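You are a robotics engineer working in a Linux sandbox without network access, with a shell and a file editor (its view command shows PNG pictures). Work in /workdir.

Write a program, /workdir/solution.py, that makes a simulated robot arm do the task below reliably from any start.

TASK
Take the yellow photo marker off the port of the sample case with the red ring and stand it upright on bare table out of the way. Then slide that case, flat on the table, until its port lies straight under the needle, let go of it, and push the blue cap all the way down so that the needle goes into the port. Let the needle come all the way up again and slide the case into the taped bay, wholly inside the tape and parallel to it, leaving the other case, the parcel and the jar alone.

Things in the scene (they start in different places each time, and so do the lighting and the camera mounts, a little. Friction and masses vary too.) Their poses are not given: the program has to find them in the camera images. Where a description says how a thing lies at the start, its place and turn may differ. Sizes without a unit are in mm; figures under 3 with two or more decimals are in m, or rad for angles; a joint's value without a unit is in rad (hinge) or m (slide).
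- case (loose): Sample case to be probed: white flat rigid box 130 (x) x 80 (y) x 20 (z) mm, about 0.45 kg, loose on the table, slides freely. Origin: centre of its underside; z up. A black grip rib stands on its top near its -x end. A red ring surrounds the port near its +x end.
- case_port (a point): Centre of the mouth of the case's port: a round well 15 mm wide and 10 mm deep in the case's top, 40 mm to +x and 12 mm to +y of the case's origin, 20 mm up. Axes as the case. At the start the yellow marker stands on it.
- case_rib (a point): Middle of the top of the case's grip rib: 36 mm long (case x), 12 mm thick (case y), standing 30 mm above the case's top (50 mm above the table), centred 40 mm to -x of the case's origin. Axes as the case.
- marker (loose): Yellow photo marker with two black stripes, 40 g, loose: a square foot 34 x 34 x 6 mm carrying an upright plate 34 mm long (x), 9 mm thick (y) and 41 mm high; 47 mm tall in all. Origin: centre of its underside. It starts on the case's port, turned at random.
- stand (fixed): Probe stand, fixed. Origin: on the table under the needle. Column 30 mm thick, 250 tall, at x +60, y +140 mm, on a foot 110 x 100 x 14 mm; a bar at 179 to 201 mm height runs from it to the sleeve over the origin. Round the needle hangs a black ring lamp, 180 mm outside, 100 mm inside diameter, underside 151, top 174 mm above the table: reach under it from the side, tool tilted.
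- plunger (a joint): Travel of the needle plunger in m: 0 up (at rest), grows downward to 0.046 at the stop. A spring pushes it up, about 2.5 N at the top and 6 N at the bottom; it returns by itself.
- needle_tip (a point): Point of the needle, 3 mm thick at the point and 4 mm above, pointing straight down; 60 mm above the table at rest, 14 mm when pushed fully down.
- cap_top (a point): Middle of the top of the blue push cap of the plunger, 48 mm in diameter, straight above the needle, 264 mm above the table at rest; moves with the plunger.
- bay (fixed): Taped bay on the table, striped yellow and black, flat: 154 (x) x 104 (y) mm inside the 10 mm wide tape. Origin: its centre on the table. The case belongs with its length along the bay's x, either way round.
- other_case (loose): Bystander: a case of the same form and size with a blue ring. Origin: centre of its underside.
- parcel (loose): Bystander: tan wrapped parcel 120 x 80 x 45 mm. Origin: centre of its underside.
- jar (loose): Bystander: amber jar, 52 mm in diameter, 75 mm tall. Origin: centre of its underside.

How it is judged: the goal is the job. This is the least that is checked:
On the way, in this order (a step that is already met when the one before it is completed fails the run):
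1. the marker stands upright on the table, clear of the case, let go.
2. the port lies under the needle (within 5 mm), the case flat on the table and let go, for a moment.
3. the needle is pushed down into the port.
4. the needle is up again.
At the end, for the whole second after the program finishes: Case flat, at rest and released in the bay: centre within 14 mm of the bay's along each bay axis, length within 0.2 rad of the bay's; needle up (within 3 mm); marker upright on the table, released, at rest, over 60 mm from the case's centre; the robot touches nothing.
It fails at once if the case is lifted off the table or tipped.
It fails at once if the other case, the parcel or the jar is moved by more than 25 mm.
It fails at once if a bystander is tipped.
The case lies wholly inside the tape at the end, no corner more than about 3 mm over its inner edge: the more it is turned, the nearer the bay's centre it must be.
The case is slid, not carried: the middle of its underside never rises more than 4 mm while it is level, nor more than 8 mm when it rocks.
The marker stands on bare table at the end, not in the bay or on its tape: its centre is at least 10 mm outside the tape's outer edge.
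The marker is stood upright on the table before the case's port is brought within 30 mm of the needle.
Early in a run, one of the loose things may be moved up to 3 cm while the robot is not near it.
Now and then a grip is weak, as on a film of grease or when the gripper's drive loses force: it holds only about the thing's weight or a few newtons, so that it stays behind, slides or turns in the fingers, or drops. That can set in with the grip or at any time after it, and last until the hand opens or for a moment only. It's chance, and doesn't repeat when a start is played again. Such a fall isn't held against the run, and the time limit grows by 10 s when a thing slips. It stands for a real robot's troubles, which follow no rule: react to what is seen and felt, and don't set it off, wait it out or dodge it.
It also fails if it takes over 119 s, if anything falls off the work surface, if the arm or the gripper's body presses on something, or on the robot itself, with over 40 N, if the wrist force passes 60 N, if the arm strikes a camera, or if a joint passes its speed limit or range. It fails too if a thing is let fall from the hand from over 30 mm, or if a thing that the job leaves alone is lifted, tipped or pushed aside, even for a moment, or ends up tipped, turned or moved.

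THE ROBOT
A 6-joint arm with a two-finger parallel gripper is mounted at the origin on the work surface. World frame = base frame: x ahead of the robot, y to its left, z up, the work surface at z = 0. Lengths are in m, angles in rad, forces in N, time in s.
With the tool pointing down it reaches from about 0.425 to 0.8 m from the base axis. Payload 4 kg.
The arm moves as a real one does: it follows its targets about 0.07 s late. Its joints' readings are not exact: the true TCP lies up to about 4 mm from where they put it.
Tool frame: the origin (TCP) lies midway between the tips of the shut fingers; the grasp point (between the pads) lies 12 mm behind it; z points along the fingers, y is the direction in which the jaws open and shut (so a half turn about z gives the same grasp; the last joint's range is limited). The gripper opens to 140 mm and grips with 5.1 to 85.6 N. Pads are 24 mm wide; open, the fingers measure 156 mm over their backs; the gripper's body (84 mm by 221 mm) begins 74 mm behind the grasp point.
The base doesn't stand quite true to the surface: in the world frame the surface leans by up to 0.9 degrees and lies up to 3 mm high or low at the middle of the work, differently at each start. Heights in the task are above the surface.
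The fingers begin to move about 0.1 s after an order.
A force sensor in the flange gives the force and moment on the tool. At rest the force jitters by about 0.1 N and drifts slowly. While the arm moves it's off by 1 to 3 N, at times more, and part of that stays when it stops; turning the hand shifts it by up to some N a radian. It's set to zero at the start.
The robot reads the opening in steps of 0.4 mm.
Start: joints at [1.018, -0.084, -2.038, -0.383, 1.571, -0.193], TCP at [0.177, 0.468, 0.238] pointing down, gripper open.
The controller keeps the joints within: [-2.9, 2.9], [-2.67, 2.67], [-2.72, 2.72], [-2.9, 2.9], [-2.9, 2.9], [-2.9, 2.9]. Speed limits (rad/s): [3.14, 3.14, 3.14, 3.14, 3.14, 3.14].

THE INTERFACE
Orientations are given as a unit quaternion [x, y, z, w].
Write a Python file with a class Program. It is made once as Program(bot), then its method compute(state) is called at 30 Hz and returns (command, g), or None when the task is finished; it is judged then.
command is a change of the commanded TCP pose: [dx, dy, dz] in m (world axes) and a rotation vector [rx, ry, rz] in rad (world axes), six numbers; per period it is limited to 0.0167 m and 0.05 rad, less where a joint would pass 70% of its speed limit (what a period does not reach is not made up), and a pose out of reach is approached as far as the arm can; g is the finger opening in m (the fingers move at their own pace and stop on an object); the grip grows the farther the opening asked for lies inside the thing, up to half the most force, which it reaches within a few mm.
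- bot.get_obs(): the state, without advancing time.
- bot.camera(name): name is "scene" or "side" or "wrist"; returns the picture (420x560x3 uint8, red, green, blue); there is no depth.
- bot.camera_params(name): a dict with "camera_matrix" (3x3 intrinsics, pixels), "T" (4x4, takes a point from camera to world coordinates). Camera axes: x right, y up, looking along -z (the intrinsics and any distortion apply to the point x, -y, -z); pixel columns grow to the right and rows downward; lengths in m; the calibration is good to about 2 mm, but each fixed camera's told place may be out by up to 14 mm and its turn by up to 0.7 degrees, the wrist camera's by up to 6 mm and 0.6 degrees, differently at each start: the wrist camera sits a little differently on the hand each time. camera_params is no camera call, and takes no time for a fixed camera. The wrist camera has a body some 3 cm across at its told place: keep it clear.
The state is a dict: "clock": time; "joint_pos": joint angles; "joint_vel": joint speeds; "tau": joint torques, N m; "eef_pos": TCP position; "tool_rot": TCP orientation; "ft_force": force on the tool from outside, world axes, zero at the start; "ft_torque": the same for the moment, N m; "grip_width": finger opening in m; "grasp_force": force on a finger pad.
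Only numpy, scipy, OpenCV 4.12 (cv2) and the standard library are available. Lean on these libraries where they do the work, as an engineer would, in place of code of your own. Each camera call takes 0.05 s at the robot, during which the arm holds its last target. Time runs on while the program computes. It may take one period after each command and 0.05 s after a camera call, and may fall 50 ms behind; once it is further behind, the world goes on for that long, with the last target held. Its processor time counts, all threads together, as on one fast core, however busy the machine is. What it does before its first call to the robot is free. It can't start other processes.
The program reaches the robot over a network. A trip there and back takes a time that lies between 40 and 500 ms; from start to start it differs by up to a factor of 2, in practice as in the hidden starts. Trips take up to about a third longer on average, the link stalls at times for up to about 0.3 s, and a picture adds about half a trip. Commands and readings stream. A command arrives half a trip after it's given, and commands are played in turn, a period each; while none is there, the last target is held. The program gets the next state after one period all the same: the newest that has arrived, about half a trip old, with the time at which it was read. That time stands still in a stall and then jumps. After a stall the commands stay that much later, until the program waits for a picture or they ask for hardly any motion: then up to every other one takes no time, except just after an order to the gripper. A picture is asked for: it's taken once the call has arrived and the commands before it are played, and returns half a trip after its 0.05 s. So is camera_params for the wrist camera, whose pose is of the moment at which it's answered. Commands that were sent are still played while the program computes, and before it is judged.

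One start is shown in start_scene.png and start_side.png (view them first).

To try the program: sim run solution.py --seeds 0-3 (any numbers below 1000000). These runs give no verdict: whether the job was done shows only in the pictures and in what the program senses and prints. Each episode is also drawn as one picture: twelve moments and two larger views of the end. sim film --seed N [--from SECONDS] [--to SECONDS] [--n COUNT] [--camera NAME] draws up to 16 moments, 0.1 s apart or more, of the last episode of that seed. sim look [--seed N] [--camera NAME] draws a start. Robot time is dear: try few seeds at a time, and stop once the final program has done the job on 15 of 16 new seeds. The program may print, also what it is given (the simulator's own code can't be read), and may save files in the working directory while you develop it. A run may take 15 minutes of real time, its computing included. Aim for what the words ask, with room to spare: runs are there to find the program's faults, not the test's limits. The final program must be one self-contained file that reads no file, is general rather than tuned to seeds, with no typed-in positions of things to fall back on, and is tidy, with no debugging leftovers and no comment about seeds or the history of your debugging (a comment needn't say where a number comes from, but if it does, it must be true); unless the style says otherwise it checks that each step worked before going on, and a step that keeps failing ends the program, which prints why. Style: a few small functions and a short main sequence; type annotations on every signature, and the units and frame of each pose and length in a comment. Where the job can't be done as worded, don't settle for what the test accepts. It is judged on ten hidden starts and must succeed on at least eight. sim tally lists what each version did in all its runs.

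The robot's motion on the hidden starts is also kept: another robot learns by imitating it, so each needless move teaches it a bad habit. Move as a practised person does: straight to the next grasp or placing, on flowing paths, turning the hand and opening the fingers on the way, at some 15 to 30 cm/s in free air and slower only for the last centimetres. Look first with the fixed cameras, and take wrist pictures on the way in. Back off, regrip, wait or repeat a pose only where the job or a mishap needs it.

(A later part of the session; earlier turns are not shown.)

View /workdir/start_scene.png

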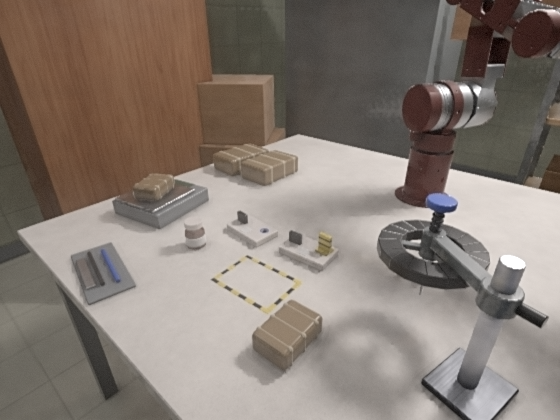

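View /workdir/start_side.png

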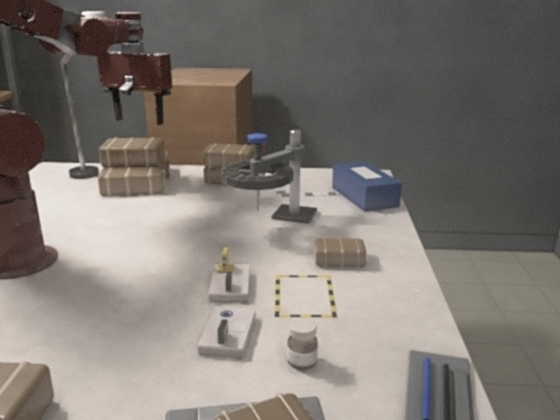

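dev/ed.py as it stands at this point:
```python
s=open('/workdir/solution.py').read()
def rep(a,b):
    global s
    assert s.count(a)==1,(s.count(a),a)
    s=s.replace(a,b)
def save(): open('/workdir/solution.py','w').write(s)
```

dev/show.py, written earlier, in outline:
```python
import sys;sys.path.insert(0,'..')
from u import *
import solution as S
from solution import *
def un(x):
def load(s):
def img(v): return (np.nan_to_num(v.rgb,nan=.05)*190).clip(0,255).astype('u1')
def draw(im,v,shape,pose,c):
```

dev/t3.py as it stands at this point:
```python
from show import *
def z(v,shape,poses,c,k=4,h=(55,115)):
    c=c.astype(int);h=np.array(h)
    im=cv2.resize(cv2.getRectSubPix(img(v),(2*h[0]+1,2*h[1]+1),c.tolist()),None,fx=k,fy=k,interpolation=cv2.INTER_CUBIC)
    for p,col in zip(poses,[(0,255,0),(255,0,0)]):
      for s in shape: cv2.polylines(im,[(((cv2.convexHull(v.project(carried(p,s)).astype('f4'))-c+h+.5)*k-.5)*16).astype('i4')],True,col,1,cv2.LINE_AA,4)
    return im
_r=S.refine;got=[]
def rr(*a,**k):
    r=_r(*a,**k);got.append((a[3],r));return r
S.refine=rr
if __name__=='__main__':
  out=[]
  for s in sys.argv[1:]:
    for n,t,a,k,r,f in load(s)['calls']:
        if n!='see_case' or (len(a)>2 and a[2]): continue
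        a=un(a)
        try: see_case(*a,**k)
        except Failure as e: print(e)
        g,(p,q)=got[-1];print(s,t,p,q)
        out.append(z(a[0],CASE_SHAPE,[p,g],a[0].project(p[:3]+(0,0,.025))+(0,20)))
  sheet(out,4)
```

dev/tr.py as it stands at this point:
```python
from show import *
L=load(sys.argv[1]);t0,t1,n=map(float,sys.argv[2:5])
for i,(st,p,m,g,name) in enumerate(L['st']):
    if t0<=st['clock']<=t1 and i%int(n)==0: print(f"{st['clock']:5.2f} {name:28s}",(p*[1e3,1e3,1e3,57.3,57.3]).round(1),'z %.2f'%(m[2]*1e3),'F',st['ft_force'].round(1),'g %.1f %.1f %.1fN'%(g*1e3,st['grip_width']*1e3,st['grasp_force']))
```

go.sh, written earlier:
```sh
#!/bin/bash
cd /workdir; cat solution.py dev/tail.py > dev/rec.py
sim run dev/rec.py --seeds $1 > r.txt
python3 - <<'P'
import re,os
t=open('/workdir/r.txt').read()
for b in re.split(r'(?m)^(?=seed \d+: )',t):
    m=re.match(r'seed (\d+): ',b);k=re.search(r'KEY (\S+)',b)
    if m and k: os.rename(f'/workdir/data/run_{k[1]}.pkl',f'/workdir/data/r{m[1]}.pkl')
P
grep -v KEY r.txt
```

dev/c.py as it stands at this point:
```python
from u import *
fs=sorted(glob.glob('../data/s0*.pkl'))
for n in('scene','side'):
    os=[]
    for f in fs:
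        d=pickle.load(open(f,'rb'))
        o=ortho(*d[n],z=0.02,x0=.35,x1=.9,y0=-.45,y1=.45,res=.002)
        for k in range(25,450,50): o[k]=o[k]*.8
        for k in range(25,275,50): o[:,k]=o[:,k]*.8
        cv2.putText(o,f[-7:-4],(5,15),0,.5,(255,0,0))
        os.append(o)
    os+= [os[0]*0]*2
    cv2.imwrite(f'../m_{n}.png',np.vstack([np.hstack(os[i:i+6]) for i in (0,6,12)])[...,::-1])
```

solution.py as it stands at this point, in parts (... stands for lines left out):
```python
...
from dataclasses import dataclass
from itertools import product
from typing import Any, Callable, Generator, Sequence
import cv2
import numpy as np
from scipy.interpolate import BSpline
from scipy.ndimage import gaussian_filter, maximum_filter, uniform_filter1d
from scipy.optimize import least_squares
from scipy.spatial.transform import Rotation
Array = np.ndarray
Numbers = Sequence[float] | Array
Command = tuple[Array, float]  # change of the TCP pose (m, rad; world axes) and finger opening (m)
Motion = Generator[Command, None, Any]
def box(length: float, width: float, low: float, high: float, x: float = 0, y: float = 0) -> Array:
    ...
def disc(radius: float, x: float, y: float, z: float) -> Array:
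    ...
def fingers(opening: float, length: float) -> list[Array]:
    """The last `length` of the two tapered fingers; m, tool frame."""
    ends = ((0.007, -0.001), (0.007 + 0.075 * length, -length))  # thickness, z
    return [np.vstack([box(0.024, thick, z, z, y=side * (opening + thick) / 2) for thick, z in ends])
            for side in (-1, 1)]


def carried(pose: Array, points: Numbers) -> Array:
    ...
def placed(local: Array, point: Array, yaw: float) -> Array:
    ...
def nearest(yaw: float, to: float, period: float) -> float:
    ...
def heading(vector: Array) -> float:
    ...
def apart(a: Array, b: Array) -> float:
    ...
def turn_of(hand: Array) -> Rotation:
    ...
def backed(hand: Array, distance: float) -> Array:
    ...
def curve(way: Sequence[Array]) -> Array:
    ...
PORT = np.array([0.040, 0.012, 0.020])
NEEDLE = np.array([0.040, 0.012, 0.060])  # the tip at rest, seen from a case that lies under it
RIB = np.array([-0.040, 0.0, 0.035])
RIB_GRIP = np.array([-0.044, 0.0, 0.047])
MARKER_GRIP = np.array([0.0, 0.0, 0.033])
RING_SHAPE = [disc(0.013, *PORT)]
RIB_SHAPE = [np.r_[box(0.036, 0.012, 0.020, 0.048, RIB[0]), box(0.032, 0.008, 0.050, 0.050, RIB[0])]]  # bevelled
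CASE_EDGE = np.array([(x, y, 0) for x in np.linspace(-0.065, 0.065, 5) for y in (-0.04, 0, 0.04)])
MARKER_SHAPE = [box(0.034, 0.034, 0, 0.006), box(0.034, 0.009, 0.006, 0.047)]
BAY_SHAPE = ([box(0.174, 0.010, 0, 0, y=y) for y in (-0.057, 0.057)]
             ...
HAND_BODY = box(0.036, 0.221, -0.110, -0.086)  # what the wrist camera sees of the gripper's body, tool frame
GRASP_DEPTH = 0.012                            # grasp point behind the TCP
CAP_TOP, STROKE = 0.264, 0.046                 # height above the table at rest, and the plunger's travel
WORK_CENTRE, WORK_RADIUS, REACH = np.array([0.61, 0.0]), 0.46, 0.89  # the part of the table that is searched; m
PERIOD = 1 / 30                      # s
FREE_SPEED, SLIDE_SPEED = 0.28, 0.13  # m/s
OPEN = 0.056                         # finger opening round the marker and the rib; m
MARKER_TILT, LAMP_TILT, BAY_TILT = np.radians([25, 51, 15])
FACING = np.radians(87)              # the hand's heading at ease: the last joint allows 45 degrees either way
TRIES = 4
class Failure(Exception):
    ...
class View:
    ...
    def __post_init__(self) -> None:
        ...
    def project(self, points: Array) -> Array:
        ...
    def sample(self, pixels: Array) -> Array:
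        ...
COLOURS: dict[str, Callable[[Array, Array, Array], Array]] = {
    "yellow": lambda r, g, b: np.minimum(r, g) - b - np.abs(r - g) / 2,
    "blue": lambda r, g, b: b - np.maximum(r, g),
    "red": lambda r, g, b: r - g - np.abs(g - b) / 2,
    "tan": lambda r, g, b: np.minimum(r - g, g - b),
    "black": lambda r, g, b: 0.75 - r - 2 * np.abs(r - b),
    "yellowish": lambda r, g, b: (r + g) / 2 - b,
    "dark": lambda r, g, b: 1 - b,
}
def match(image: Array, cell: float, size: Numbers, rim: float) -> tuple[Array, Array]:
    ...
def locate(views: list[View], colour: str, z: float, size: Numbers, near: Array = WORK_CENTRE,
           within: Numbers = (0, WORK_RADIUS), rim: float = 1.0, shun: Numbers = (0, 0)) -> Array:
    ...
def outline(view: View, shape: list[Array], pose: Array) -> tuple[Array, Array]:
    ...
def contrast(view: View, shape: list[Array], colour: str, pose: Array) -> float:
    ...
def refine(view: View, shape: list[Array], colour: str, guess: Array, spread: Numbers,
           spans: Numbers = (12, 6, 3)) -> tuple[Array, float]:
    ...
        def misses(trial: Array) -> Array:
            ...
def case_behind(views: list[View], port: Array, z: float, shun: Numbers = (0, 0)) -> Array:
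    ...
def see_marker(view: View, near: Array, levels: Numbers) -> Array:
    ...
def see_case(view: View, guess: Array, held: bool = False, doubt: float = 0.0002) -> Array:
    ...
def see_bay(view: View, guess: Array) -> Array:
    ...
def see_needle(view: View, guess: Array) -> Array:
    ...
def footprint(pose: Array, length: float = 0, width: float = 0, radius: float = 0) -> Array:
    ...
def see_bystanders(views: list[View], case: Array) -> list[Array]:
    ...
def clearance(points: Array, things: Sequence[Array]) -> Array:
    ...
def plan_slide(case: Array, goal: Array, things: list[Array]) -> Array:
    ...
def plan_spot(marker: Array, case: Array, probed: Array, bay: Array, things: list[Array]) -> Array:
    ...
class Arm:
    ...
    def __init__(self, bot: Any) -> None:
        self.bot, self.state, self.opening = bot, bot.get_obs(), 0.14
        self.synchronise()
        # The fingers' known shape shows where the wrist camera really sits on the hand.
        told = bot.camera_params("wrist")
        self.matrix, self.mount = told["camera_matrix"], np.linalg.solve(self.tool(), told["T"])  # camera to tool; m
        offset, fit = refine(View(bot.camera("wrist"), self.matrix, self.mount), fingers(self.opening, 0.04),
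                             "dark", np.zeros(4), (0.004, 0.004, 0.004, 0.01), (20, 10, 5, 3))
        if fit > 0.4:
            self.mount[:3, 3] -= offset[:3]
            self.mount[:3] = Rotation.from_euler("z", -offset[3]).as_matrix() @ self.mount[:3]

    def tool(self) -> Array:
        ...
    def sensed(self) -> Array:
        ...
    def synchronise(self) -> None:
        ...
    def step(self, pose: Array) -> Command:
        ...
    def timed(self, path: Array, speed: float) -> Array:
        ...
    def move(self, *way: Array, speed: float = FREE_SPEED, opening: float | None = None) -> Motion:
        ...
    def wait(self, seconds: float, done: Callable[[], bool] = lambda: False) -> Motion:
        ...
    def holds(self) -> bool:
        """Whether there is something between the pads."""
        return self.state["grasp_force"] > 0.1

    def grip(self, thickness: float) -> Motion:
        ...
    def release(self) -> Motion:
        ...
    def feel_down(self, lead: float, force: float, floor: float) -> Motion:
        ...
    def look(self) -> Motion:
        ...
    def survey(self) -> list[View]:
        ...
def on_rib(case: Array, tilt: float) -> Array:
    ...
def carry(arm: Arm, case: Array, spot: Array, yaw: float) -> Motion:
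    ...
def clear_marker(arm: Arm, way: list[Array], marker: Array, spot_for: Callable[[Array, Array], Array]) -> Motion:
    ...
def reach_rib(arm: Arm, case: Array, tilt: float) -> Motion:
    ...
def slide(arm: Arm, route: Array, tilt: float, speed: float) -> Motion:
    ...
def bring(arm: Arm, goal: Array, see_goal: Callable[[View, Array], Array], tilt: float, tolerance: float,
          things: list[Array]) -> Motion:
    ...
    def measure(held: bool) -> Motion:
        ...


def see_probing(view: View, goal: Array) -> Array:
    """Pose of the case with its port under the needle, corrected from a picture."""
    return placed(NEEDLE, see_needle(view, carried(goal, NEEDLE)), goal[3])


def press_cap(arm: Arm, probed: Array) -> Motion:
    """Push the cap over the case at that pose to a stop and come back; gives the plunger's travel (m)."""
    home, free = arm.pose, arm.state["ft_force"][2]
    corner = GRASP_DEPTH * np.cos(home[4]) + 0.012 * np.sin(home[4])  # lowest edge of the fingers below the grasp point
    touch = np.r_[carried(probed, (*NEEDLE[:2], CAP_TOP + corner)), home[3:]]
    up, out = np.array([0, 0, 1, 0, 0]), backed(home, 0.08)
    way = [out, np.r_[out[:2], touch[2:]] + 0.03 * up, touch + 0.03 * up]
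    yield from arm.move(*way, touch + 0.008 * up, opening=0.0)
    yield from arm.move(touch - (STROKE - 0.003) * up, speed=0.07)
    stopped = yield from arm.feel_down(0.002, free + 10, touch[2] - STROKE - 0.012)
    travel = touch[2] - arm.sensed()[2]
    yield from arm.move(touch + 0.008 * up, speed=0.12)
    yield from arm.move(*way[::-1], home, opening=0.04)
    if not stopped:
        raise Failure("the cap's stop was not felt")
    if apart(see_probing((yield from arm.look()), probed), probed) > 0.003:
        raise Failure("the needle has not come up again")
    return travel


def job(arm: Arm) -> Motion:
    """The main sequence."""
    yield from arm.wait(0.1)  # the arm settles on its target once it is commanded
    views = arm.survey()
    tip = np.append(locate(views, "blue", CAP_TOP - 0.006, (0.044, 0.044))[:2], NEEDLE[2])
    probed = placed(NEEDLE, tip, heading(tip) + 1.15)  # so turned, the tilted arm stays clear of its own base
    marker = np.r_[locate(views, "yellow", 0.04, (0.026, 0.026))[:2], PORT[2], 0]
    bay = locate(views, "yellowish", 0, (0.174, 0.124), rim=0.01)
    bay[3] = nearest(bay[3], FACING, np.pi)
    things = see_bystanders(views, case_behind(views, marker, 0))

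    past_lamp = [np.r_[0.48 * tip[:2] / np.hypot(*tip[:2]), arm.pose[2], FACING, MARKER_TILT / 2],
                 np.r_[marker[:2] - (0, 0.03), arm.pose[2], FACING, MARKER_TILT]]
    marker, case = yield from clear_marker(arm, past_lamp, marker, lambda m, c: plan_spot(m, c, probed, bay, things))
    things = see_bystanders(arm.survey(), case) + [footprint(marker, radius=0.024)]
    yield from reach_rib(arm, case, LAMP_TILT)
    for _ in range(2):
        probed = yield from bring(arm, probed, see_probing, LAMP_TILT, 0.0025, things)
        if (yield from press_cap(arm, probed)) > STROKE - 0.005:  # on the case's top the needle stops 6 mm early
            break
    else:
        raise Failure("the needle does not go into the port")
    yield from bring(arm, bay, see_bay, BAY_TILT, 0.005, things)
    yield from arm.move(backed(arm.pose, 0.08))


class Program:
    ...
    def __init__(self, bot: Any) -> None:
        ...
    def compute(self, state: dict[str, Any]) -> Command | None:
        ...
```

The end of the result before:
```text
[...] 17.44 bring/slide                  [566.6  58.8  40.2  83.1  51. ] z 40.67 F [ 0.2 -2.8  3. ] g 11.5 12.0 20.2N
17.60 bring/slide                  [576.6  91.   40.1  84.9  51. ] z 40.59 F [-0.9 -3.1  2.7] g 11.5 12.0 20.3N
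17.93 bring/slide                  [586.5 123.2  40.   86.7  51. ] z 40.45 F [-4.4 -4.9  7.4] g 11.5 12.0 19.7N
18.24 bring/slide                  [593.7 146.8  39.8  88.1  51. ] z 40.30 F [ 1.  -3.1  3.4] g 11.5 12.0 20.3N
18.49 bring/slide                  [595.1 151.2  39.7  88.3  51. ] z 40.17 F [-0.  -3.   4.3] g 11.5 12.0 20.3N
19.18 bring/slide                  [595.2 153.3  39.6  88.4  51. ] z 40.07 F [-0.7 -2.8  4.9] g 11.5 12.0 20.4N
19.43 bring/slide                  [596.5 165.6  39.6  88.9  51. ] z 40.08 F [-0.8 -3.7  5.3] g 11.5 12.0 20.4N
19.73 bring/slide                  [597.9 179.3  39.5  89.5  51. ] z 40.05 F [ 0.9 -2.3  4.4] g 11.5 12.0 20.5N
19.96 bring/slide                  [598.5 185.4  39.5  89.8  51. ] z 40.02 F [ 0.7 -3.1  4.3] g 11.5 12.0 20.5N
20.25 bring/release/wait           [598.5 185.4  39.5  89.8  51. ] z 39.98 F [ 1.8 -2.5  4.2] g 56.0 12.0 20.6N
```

```bash
cd /workdir/dev; rm CHECK; python3 - <<'E'
from ed import *
import ed
rep('((0.007, -0.001), (0.007 + 0.075 * length, -length))','((0.007, -0.004), (0.007 + 0.075 * length, -length))')
rep('(0.004, 0.004, 0.004, 0.01), (20, 10, 5, 3))','(0.004, 0.004, 0.004, 0.005), (20, 10, 6, 4, 3, 3))')
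a=ed.s.index('def press_cap');b=ed.s.index('def job')
ed.s=ed.s[:a]+'''def stroke(arm: Arm, touch: Array, free: float) -> Motion:
    """Push the cap from the hand pose `touch` to its stop and let it up; `free` is the idle upward force (N)."""
    yield from arm.move(touch - (STROKE - 0.003) * UP, speed=0.07)
    stopped = yield from arm.feel_down(0.002, free + 10, touch[2] - STROKE - 0.012)
    yield from arm.move(touch + 0.008 * UP, speed=0.12)
    if not stopped:
        raise Failure("the cap's stop was not felt")


def press_cap(arm: Arm, probed: Array) -> Motion:
    """Go round the lamp, push the cap over the case at that pose and come back; gives the plunger's travel (m)."""
    home, free = arm.pose, arm.state["ft_force"][2]
    corner = GRASP_DEPTH * np.cos(home[4]) + 0.012 * np.sin(home[4])  # lowest edge of the fingers below the grasp point
    touch, out = np.r_[carried(probed, (*NEEDLE[:2], CAP_TOP + corner)), home[3:]], backed(home, 0.08)
    way = [out, np.r_[out[:2], touch[2:]] + 0.03 * UP, touch + 0.03 * UP]
    yield from arm.move(*way, touch + 0.008 * UP, opening=0.0)
    heights = [touch[2]]
    for command in stroke(arm, touch, free):
        if arm.holds():
            heights.append(arm.sensed()[2])
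        yield command
    yield from arm.move(*way[::-1], home, opening=0.04)
    if apart(see_probing((yield from arm.look()), probed), probed) > 0.003:
        raise Failure("the needle has not come up again")
    return np.ptp(heights)


'''+ed.s[b:]
rep('> STROKE - 0.005:','> STROKE - 0.0035:')
rep('TRIES = 4\n','UP = np.array([0, 0, 1, 0, 0])       # raises a hand pose\nTRIES = 4\n')
rep('"""Whether there is something between the pads."""','"""Whether something presses on the pads."""')
save()
E
cat > t6.py <<'E'
from show import *
P=[];old={}
for f in sorted(glob.glob('../data/s0*.pkl')):
    d=pickle.load(open(f,'rb'));st=d['st'];H=np.eye(4);H[:3,:3]=R.from_quat(st['tool_rot']).as_matrix();H[:3,3]=st['eef_pos']
    M=np.linalg.inv(H)@d['wrist'][1]['T'];K=d['wrist'][1]['camera_matrix']
    p,q=refine(View(d['wrist'][0],K,M),fingers(.14,.04),'dark',np.zeros(4),(.004,.004,.004,.005),(20,10,6,4,3,3));P.append(p*1e3)
    s=int(f[-7:-4]);e=''
    if s in(0,2,3,4,5,6,7,8):
        L=load(s);n,t,a,k,r,_=[c for c in L['calls'] if c[0]=='see_case'][0];a=un(a)
        M[:3,3]-=p[:3];M[:3]=R.from_euler('z',-p[3]).as_matrix()@M[:3]
        a[0].pose=a[0].pose@np.linalg.inv(L['mount'][0][0])@M
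        c=see_case(*a,**k)
        e='z err %.1f'%((c[2]-r[2])*1e3-46+{0:45,2:44.6,3:43.4,4:43.5,5:45.1,6:44,7:42.4,8:41.3}[s])
    print(s,(p*1e3).round(1),round(q,2),e)
print(np.mean(P,0),np.std(P,0))
E
python3 t6.py
```

```text
0 [-3.   1.9 -2.  -1.8] 0.63 z err -0.5
1 [-2.3 -4.1  0.4 -4.9] 0.75 
2 [-4.1  1.   1.9  5. ] 0.73 z err 0.4
3 [ 0.5  0.4 -3.5  2.1] 0.65 z err -1.3
4 [ 1.4 -0.1  5.7 -7.1] 0.73 z err -0.9
5 [4.4 1.4 3.8 3.2] 0.63 z err 0.8
6 [-0.2  1.5 -2.8 -4.9] 0.77 z err 0.0
7 [-0.2 -0.9 -2.1  0.3] 0.71 z err -2.7
8 [-1.1 -1.  -6.6 13.8] 0.62 z err -5.2
9 [ 0.4  2.5 -0.  -0.5] 0.66 
10 [-3.1 -3.7  3.2 -2.4] 0.67 
11 [-4.4  1.9  1.8 -0. ] 0.7 
12 [ 2.  -1.5 -4.4 -6.7] 0.64 
13 [ 0.3  3.2 -3.7  1.8] 0.57 
14 [-2.3  0.9 -0.1 -5.1] 0.67 
15 [ 0.7 -5.7 -2.4 -1.8] 0.76 
[-0.6942 -0.1461 -0.6735 -0.5701] [2.3132 2.464  3.2404 5.0749]
```

```bash
cd /workdir/dev; cat > t7.py <<'E'
from show import *
from t3 import z
out=[];P=[]
for f in sorted(glob.glob('../data/s0*.pkl')):
    d=pickle.load(open(f,'rb'));st=d['st'];H=np.eye(4);H[:3,:3]=R.from_quat(st['tool_rot']).as_matrix();H[:3,3]=st['eef_pos']
    M=np.linalg.inv(H)@d['wrist'][1]['T'];K=d['wrist'][1]['camera_matrix'];v=View(d['wrist'][0],K,M);sh=fingers(.14,.04)
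    p,q=refine(v,sh,'dark',np.zeros(4),(.004,.004,.004,.005),(20,10,6,4,3,3))
    s=int(f[-7:-4])
    if s in(7,8,13,0): out+=[z(v,sh,[p],v.project(carried(p,(0,y,-.02))),k=5,h=(45,60)) for y in(-.073,.073)]
sheet(out,4)
E
python3 t7.py
```

View /workdir/m0.png

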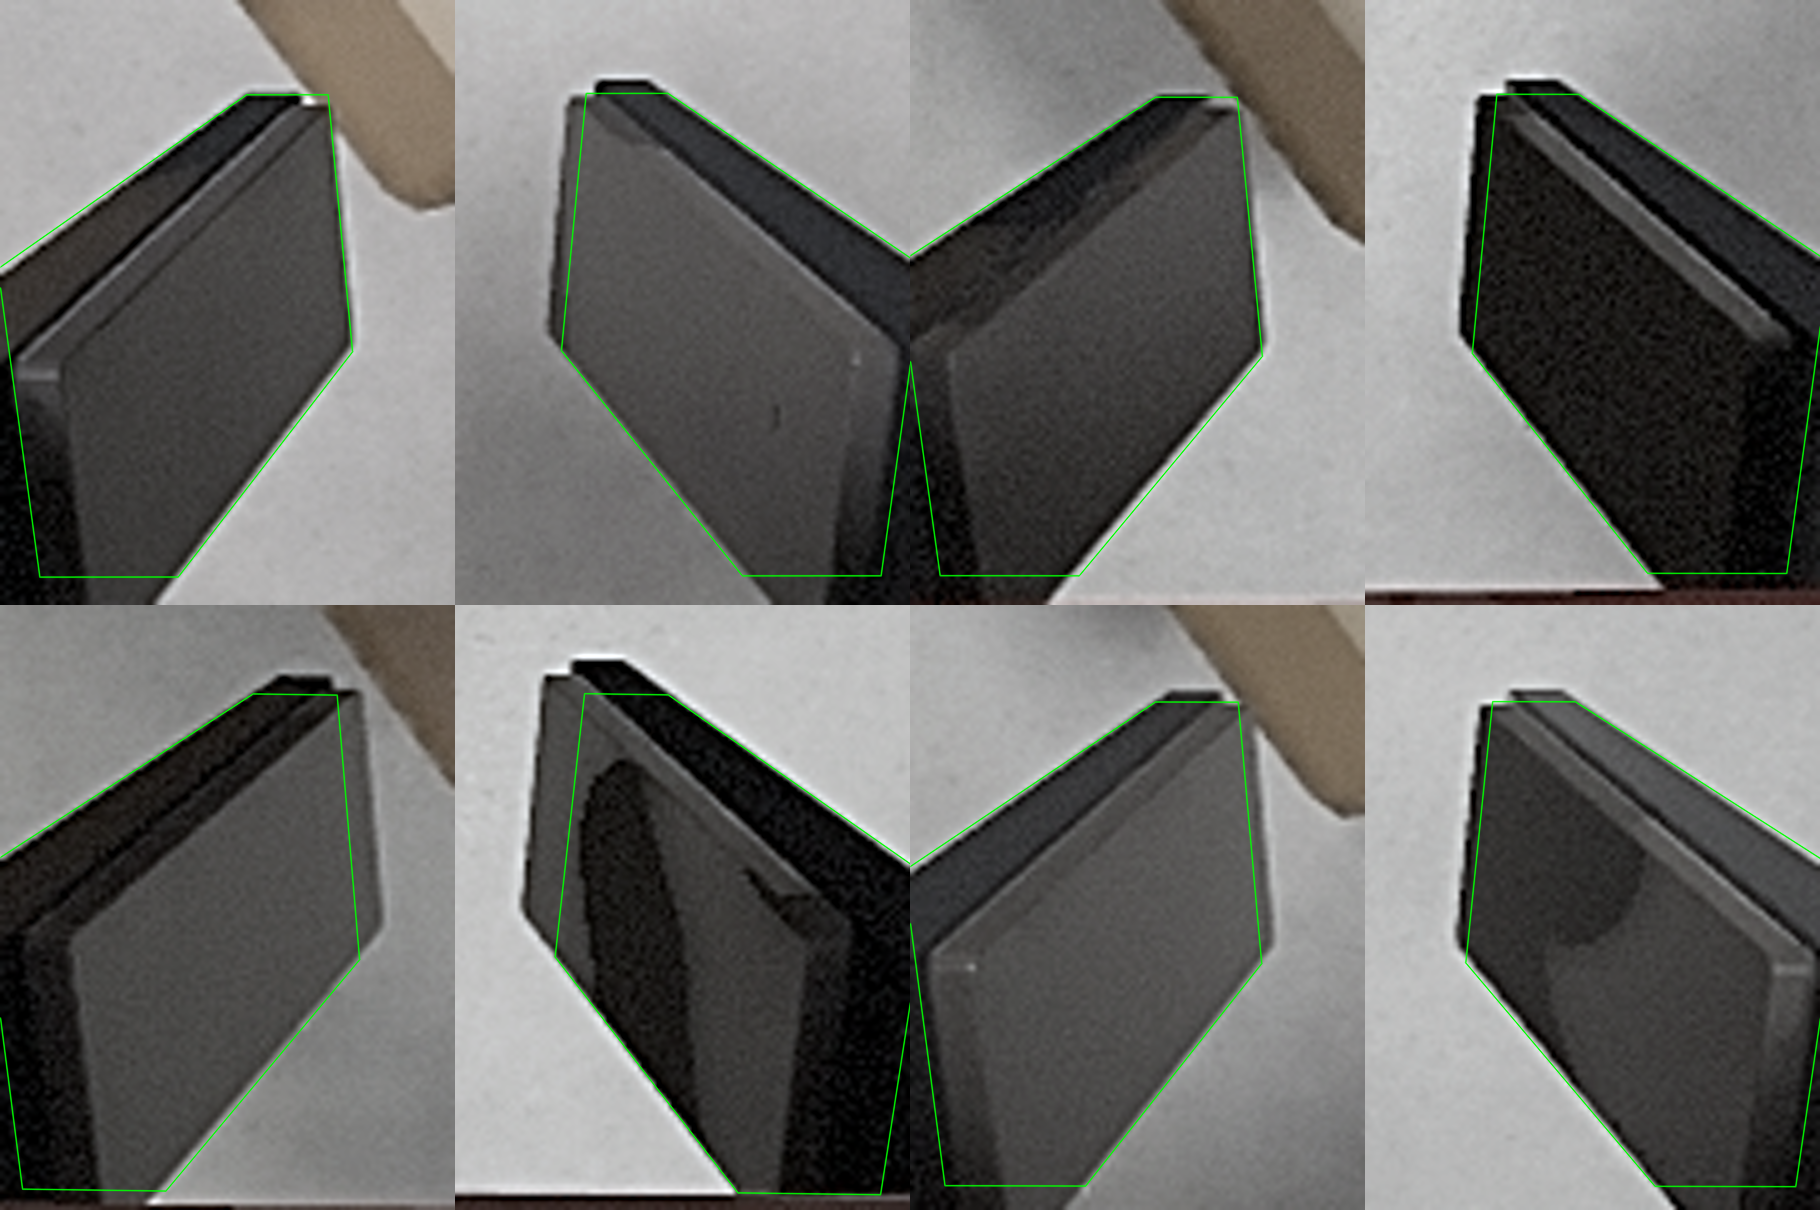

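```bash
cd /workdir/dev; cat > t6.py <<'E'
from show import *
D=[]
for f in sorted(glob.glob('../data/s0*.pkl')):
    d=pickle.load(open(f,'rb'));st=d['st'];H=np.eye(4);H[:3,:3]=R.from_quat(st['tool_rot']).as_matrix();H[:3,3]=st['eef_pos']
    M=np.linalg.inv(H)@d['wrist'][1]['T'];K=d['wrist'][1]['camera_matrix'];s=int(f[-7:-4]);x=None
    if s in(0,2,3,4,5,6,7,8):
        L=load(s);n,t,a,k,r,_=[c for c in L['calls'] if c[0]=='see_case'][0];a=un(a)
        x=(a,k,a[0].pose@np.linalg.inv(L['mount'][0][0]),-r[2]*1e3-46+{0:45,2:44.6,3:43.4,4:43.5,5:45.1,6:44,7:42.4,8:41.3}[s])
    D.append((View(d['wrist'][0],K,M),x))
def fing(opening,length,tip,t0,tap):
    ends=((t0,-tip),(t0+tap*length,-length))
    return [np.vstack([box(0.024, thick, z, z, y=side * (opening + thick) / 2) for thick, z in ends]) for side in (-1, 1)]
for length,tip,t0,tap,spans in [(.012,.001,.0075,.06,(20,10,5,3)),(.012,.003,.0075,.06,(20,10,5,3)),(.02,.001,.0075,.06,(20,10,5,3)),(.02,.003,.0075,.06,(20,10,5,3)),(.02,.002,.0075,.06,(20,10,5,3))]:
    P=[];E=[];Q=[]
    for v,x in D:
        p,q=refine(v,fing(.14,length,tip,t0,tap),'dark',np.zeros(4),(.004,.004,.004,.005),spans);P.append(p*1e3);Q.append(q)
        if x:
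            M=v.pose.copy();M[:3,3]-=p[:3];M[:3]=R.from_euler('z',-p[3]).as_matrix()@M[:3]
            a,k,H,e=x;a[0].pose=H@M;E.append(see_case(*a,**k)[2]*1e3+e)
    print(length,tip,np.mean(P,0).round(1),np.std(P,0).round(1),np.round([min(Q),np.mean(Q)],2),'\n   z',np.array(P)[:,2].round(1),'\n   err',np.round(E,1))
E
python3 t6.py
```

```text
0.012 0.001 [-0.9 -0.3 -2.1 -1.7] [2.3 2.5 2.5 3.6] [0.58 0.63] 
   z [-3.  -2.2 -0.4 -3.8  3.1  1.  -5.9 -2.9 -2.6 -3.   1.5  0.6 -4.9 -3.9 -2.  -4.9] 
   err [-0.9 -0.9 -1.1 -2.3 -0.9 -1.8 -3.  -2.2]
0.012 0.003 [-0.9 -0.3 -0.1 -1.4] [2.3 2.5 2.5 3.3] [0.55 0.61] 
   z [-1.  -0.2  1.5 -1.9  5.1  3.1 -4.  -0.7 -0.6 -0.9  3.3  2.7 -3.3 -2.  -0.1 -2.9] 
   err [ 0.4  0.3  0.  -1.1  0.5 -0.6 -1.5 -1.1]
0.02 0.001 [-0.9 -0.2 -2.  -1.8] [2.3 2.5 2.5 3.9] [0.61 0.65] 
   z [-2.7 -2.1 -0.1 -3.9  3.2  1.  -5.7 -2.8 -2.3 -2.9  1.7  0.8 -5.1 -3.8 -2.2 -4.9] 
   err [-0.7 -0.6 -1.3 -2.2 -0.8 -1.7 -2.8 -2.1]
0.02 0.003 [-0.9 -0.3 -0.  -1.7] [2.3 2.5 2.5 3.8] [0.59 0.64] 
   z [-0.8 -0.2  1.9 -2.   5.2  3.  -3.7 -0.8 -0.4 -0.9  3.3  2.8 -3.2 -1.8 -0.2 -2.9] 
   err [ 0.6  0.6 -0.1 -1.1  0.4 -0.4 -1.6 -0.9]
0.02 0.002 [-0.9 -0.2 -1.  -1.6] [2.3 2.5 2.5 3.7] [0.6  0.65] 
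   z [-1.9 -1.2  0.9 -3.2  4.2  1.9 -4.7 -1.6 -1.2 -1.8  2.6  1.6 -4.  -2.7 -1.3 -4.2] 
   err [-0.1  0.1 -0.7 -1.7 -0.3 -1.  -2.1 -1.5]
```

```bash
cd /workdir/dev; python3 - <<'E'
from ed import *
rep('((0.007, -0.004), (0.007 + 0.075 * length, -length))','((0.0075, -0.003), (0.0075 + 0.07 * length, -length))')
rep('(20, 10, 6, 4, 3, 3))','(20, 10, 5, 3))')
rep('fingers(self.opening, 0.04)','fingers(self.opening, 0.015)')
save()
E
./go.sh 9-14 | grep -v drawn
```

```text
seed 9: ran (34.74 s, 0.48 s of it while the program computed)
  peaks (forces smoothed over 0.04 s; joint_speed as a share of its limit): {'wrist_N': 14.86, 'joint_speed': 0.45}
  printed:
    mount (array([ 0.0003,  0.0025, -0.0009, -0.0019]), np.float64(0.578125))
      1.2 see_bystanders 0.12s [[0.472, -0.282, 1.569], [0.821, 0.076, 0.0], [0.72, -0.355, 0.0]] []
      4.9 see_marker 0.22s [ 0.5471 -0.0307  0.02    0.8207] [0.78, 0.75, 0.54, 0.17, 0.12, 0.12]
      4.9 plan_spot 0.06s [ 0.4371 -0.0307] []
      9.1 felt True z 35.2
      9.8 see_marker 0.27s [ 0.4378 -0.032   0.      1.5206] [0.96, 0.56, 0.41, 0.24, 0.22, 0.21]
     10.5 see_bystanders 0.12s [[0.471, -0.28, 1.57], [0.821, 0.076, 0.0], [0.72, -0.355, 0.0]] []
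     12.4 see_case 0.21s [ 0.5587 -0.0706 -0.0009  1.5269] [1.0, 0.98]
     16.7 see_case 0.03s [ 0.5716  0.1872 -0.0023  1.5695] [1.0]
     16.7 see_needle 0.02s [0.5697 0.2526 0.0577] []
     18.3 see_case 0.12s [ 0.5826  0.2129 -0.0026  1.5841] [1.0, 0.98]
     18.3 see_needle 0.01s [0.5707 0.2527 0.0574] []
     23.2 felt True z 230.8
     26.5 see_needle 0.01s [0.5702 0.2523 0.0574] []
    PRESS 47.5
     30.7 see_case 0.02s [ 0.6583 -0.088  -0.0053  1.5711] [0.98]
     30.7 see_bay 0.14s [ 0.675  -0.1143 -0.0023  1.5568] [0.61]
     32.5 see_case 0.14s [ 0.6766 -0.1137 -0.0054  1.5653] [0.92, 0.79]
     32.5 see_bay 0.12s [ 0.6761 -0.1134 -0.0007  1.5551] [1.0]
seed 10: ran (35.61 s, 0.4 s of it while the program computed)
  peaks (forces smoothed over 0.04 s; joint_speed as a share of its limit): {'wrist_N': 19.0, 'joint_speed': 0.46}
  printed:
    mount (array([-0.0033, -0.0042,  0.0032, -0.0031]), np.float64(0.5806451612903226))
      1.1 see_bystanders 0.12s [[0.643, -0.108, 1.546], [0.846, 0.101, 0.0], [0.684, -0.341, 0.0]] []
      5.3 see_marker 0.22s [ 0.4733 -0.098   0.02    1.2083] [0.88, 0.88, 0.8, 0.65, 0.62, 0.35]
      5.3 plan_spot 0.05s [ 0.3733 -0.228 ] []
      9.4 felt True z 33.6
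     10.1 see_marker 0.18s [ 0.3742 -0.2299 -0.      1.5278] [0.94, 0.58, 0.25, 0.23, 0.23, 0.22]
     10.8 see_bystanders 0.13s [[0.643, -0.109, 1.542], [0.846, 0.101, 0.0], [0.684, -0.341, 0.0]] []
     12.6 see_case 0.17s [ 0.4822 -0.1385  0.0011  1.4783] [1.0, 0.87]
     17.2 see_case 0.04s [0.5768 0.1251 0.0015 1.4635] [1.0]
     17.2 see_needle 0.02s [0.5891 0.1777 0.0615] []
     18.7 see_case 0.20s [0.5974 0.1365 0.0013 1.4747] [1.0, 0.9]
     18.7 see_needle 0.02s [0.5888 0.178  0.0613] []
     22.9 felt True z 235.9
     26.3 see_needle 0.01s [0.5883 0.178  0.0613] []
    PRESS 46.4
     31.2 see_case 0.04s [ 0.5164 -0.2367 -0.0023  1.5639] [0.92]
     31.2 see_bay 0.22s [ 0.5278 -0.2755  0.      1.6327] [0.62]
     33.3 see_case 0.24s [ 0.5287 -0.2758 -0.0029  1.6428] [0.9, 0.81]
     33.3 see_bay 0.22s [ 0.528  -0.2752  0.0002  1.6327] [0.98]
seed 11: ran (29.02 s, 0.46 s of it while the program computed)
  peaks (forces smoothed over 0.04 s; joint_speed as a share of its limit): {'wrist_N': 13.79, 'joint_speed': 0.42}
  printed:
    mount (array([-0.0047,  0.0022,  0.0027,  0.0017]), np.float64(0.6774193548387096))
      1.3 see_bystanders 0.12s [[0.673, -0.122, 1.722], [0.813, 0.054, 0.0], [0.668, -0.387, 0.0]] []
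      5.2 see_marker 0.22s [ 0.5445 -0.0035  0.0199  1.0814] [0.92, 0.92, 0.92, 0.64, 0.56, 0.56]
      5.2 plan_spot 0.06s [0.4345 0.0465] []
      9.5 felt True z 33.4
     10.2 see_marker 0.29s [ 0.436   0.0472 -0.0002  1.5212] [0.81, 0.8, 0.42, 0.26, 0.21, 0.2]
     10.8 see_bystanders 0.10s [[0.673, -0.122, 1.725], [0.813, 0.054, 0.0], [0.668, -0.387, 0.0]] []
     12.8 see_case 0.18s [ 0.537  -0.0411 -0.0067  1.053 ] [1.0, 1.0]
     16.5 see_case 0.02s [ 0.5886  0.1001 -0.0072  1.3688] [0.92]
     16.5 see_needle 0.01s [0.6017 0.1956 0.0528] []
     18.8 see_case 0.20s [ 0.6082  0.1539 -0.0075  1.4259] [1.0, 0.93]
     18.8 see_needle 0.02s [0.5773 0.1698 0.0525] []
     21.6 see_case 0.22s [ 0.5838  0.1285 -0.0078  1.4218] [1.0, 0.89]
     21.6 see_needle 0.02s [0.6058 0.1984 0.0522] []
     23.4 see_case 0.04s [ 0.5946  0.1402 -0.0081  1.4231] [1.0]
     23.4 see_needle 0.02s [0.5939 0.175  0.0519] []
     24.6 see_case 0.20s [ 0.6006  0.1334 -0.0082  1.425 ] [1.0, 0.9]
     24.6 see_needle 0.02s [0.599  0.1931 0.0518] []
     27.1 see_case 0.23s [ 0.6052  0.1521 -0.0087  1.4237] [1.0, 0.9]
     27.1 see_needle 0.02s [0.5745 0.1688 0.0513] []
    Stopped: the case does not get to its place.
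seed 12: ran (28.17 s, 0.66 s of it while the program computed)
  peaks (forces smoothed over 0.04 s; joint_speed as a share of its limit): {'wrist_N': 10.36, 'joint_speed': 0.37}
  printed:
    mount (array([ 0.0017, -0.0008, -0.0031, -0.001 ]), np.float64(0.6875))
      1.6 see_bystanders 0.11s [[0.483, -0.302, 1.499], [0.824, 0.078, 0.0], [0.707, -0.332, 0.0]] []
      5.8 see_marker 0.17s [ 0.4666 -0.0921  0.0199  1.2696] [0.93, 0.93, 0.54, 0.54, 0.52, 0.28]
      5.8 plan_spot 0.04s [ 0.6066 -0.2621] []
      9.6 felt True z 35.0
     11.4 see_marker 0.62s [ 0.607  -0.2596 -0.      1.5192] [1.0, 1.0, 1.0, 0.67, 0.63, 0.63, 0.61, 0.54, 0.51, 0.51, 0.46, 0.45]
     14.7 felt True z 33.2
     15.6 see_marker 0.24s [ 0.6082 -0.2636  0.      1.5164] [1.0, 0.57, 0.4, 0.25, 0.22, 0.2]
     16.5 see_bystanders 0.09s [[0.523, -0.259, -3.059], [0.824, 0.078, 0.0], [0.707, -0.332, 0.0]] []
     18.6 see_case 0.12s [ 0.4648 -0.1315 -0.003   1.2032] [1.0, 0.98]
     24.0 see_case 0.04s [ 0.5269  0.2184 -0.0023  1.6224] [1.0]
     24.0 see_needle 0.02s [0.5234 0.3281 0.0577] []
     26.7 ! see_case the case with the red ring is not seen [0.32, 0.42]
    Stopped: the case with the red ring is not seen.
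seed 13: ran (33.39 s, 0.42 s of it while the program computed)
  peaks (forces smoothed over 0.04 s; joint_speed as a share of its limit): {'wrist_N': 17.94, 'joint_speed': 0.4}
  printed:
    mount (array([ 0.0001,  0.0033, -0.002 ,  0.0012]), np.float64(0.578125))
      1.2 see_bystanders 0.12s [[0.509, -0.287, 1.527], [0.803, 0.084, 0.0], [0.701, -0.384, 0.0]] []
      4.9 see_marker 0.28s [ 0.4969 -0.0445  0.02    1.5976] [0.93, 0.88, 0.88, 0.57, 0.54, 0.49]
      4.9 plan_spot 0.07s [0.4269 0.0555] []
      8.6 felt True z 34.9
      9.3 see_marker 0.28s [0.4275 0.0541 0.     1.5302] [0.98, 0.6, 0.24, 0.23, 0.22, 0.2]
      9.9 see_bystanders 0.09s [[0.509, -0.287, 1.527], [0.803, 0.084, 0.0], [0.701, -0.384, 0.0]] []
     12.0 see_case 0.14s [ 0.4911 -0.0862  0.0011  1.1078] [1.0, 1.0]
     16.2 see_case 0.04s [0.5908 0.1195 0.0003 1.4139] [1.0]
     16.2 see_needle 0.02s [0.5934 0.1791 0.0603] []
     17.6 see_case 0.20s [0.6021 0.139  0.0002 1.4598] [1.0, 0.87]
     17.6 see_needle 0.02s [0.5927 0.1803 0.0602] []
     22.2 felt True z 234.1
     25.6 see_needle 0.02s [0.5924 0.1789 0.0602] []
    PRESS 47.1
     29.4 see_case 0.04s [ 0.6688 -0.0967 -0.0031  1.4175] [0.9]
     29.4 see_bay 0.19s [ 0.6791 -0.1261 -0.0016  1.3689] [0.61]
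     31.1 see_case 0.16s [ 0.6801 -0.1264 -0.0032  1.3766] [0.88, 0.82]
     31.1 see_bay 0.17s [ 0.6796 -0.1251 -0.0011  1.3691] [1.0]
seed 14: ran (40.16 s, 0.42 s of it while the program computed)
  peaks (forces smoothed over 0.04 s; joint_speed as a share of its limit): {'wrist_N': 18.07, 'joint_speed': 0.55}
  printed:
    mount (array([-0.0024,  0.0011, -0.0003, -0.0018]), np.float64(0.640625))
      1.7 see_bystanders 0.11s [[0.708, -0.073, 1.332], [0.826, 0.099, 0.0], [0.694, -0.361, 0.0]] []
      5.7 see_marker 0.18s [ 0.55   -0.0452  0.02    1.0032] [0.88, 0.88, 0.8, 0.62, 0.62, 0.59]
      5.7 plan_spot 0.06s [ 0.44   -0.0152] []
     10.5 felt True z 32.9
     11.4 see_marker 0.30s [ 0.4418 -0.0157 -0.0001  1.5182] [1.0, 0.62, 0.19, 0.18, 0.15, 0.14]
     12.6 see_bystanders 0.12s [[0.709, -0.073, 1.333], [0.826, 0.099, 0.0], [0.694, -0.361, 0.0]] []
     14.7 see_case 0.20s [ 0.5689 -0.0817 -0.0025  1.7041] [1.0, 0.95]
     19.5 see_case 0.03s [ 0.5806  0.1759 -0.0034  1.5645] [1.0]
     19.5 see_needle 0.02s [0.5775 0.2392 0.0566] []
     21.3 see_case 0.22s [ 0.5894  0.1992 -0.0038  1.5614] [1.0, 0.95]
     21.3 see_needle 0.02s [0.5772 0.2412 0.0562] []
     26.7 felt True z 230.5
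     30.3 see_needle 0.02s [0.5762 0.2409 0.0562] []
    PRESS 46.7
     35.9 see_case 0.03s [ 0.5312 -0.2443 -0.0048  1.4225] [0.9]
     35.9 see_bay 0.18s [ 0.5315 -0.276  -0.0005  1.4185] [0.76]
     37.8 see_case 0.18s [ 0.533  -0.2763 -0.0048  1.4237] [0.9, 0.83]
     37.8 see_bay 0.18s [ 0.5325 -0.2756  0.0002  1.4192] [0.95]
6 run
```

```bash
cd /workdir/dev; python3 show.py 11 12; python3 -c "
import cv2;i=cv2.imread('../m0.png');cv2.imwrite('../m0.png',i[420:])"; python3 tr.py 12 8.8 10.2 2
```

View /workdir/m0.png

```text
 8.84 clear_marker/carry           [ 571.1 -219.    48.5   83.4   25. ] z 62.92 F [-0.7  0.8 -0.6] g 8.5 8.8 18.2N
 8.93 clear_marker/carry           [ 579.  -228.6   45.8   84.2   25. ] z 60.03 F [-0.6 -1.   0. ] g 8.5 8.8 18.2N
 9.00 clear_marker/carry           [ 586.5 -237.6   43.2   85.    25. ] z 57.97 F [-1.3 -0.1 -0.3] g 8.5 8.8 18.2N
 9.03 clear_marker/carry           [ 593.1 -245.7   40.9   85.6   25. ] z 57.05 F [-0.2  0.4 -0.2] g 8.5 8.8 18.2N
 9.09 clear_marker/carry           [ 598.4 -252.2   39.    86.2   25. ] z 54.52 F [ 0.  -0.  -0.7] g 8.5 8.8 18.2N
 9.16 clear_marker/carry           [ 602.3 -256.9   37.6   86.6   25. ] z 51.98 F [ 0.  -0.8 -1.9] g 8.5 8.8 18.2N
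 9.25 clear_marker/carry           [ 604.8 -259.9   36.7   86.8   25. ] z 48.18 F [-0.4 -0.1 -0.7] g 8.5 8.8 18.2N
 9.32 clear_marker/carry           [ 606.  -261.4   36.2   87.    25. ] z 45.25 F [ 0.1 -0.3 -0.4] g 8.5 8.8 18.2N
 9.38 clear_marker/carry           [ 606.5 -262.    36.    87.    25. ] z 42.38 F [-0.2  0.3 -1.9] g 8.5 8.8 18.2N
 9.46 clear_marker/carry           [ 606.6 -262.1   36.    87.    25. ] z 39.31 F [0.1 0.  0.1] g 8.5 8.8 18.2N
 9.53 clear_marker/carry/_fd2/feel_down [ 606.6 -262.1   35.6   87.    25. ] z 36.88 F [ 0.5 -0.6 -0.9] g 8.5 8.8 18.2N
 9.59 clear_marker/release/wait    [ 606.6 -262.1   35.2   87.    25. ] z 35.02 F [-5.1 -0.8  8.2] g 56.0 8.8 18.0N
 9.65 clear_marker/release/wait    [ 606.6 -262.1   35.2   87.    25. ] z 35.08 F [-0.3  0.2  3. ] g 56.0 8.8 18.2N
 9.71 clear_marker/release/wait    [ 606.6 -262.1   35.2   87.    25. ] z 35.08 F [-0.8  0.7  4.9] g 56.0 8.8 18.2N
 9.78 clear_marker/release/wait    [ 606.6 -262.1   35.2   87.    25. ] z 35.08 F [-1.3  1.6  5.6] g 56.0 8.8 18.2N
 9.84 clear_marker/release/wait    [ 606.6 -262.1   35.2   87.    25. ] z 35.08 F [-1.7  1.3  5.8] g 56.0 8.8 18.2N
 9.93 clear_marker/move            [ 606.6 -262.1   35.3   87.    25. ] z 35.06 F [-2.4  1.1  7.8] g 56.0 8.8 18.2N
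10.00 clear_marker/move            [ 606.5 -262.8   36.8   87.    25. ] z 35.00 F [1.7 2.  2.7] g 56.0 9.1 0.0N
10.07 clear_marker/move            [ 606.4 -265.2   41.6   87.    25. ] z 32.97 F [-1.4 -0.5 -1.5] g 56.0 17.9 0.0N
10.12 clear_marker/move            [ 605.9 -270.2   51.3   87.    25. ] z 32.57 F [-0.2  0.3 -1.2] g 56.0 29.6 0.0N
10.20 clear_marker/move            [ 605.2 -277.8   64.7   87.    25. ] z 33.59 F [ 0.1 -0.3  0.4] g 56.0 45.6 0.0N
```

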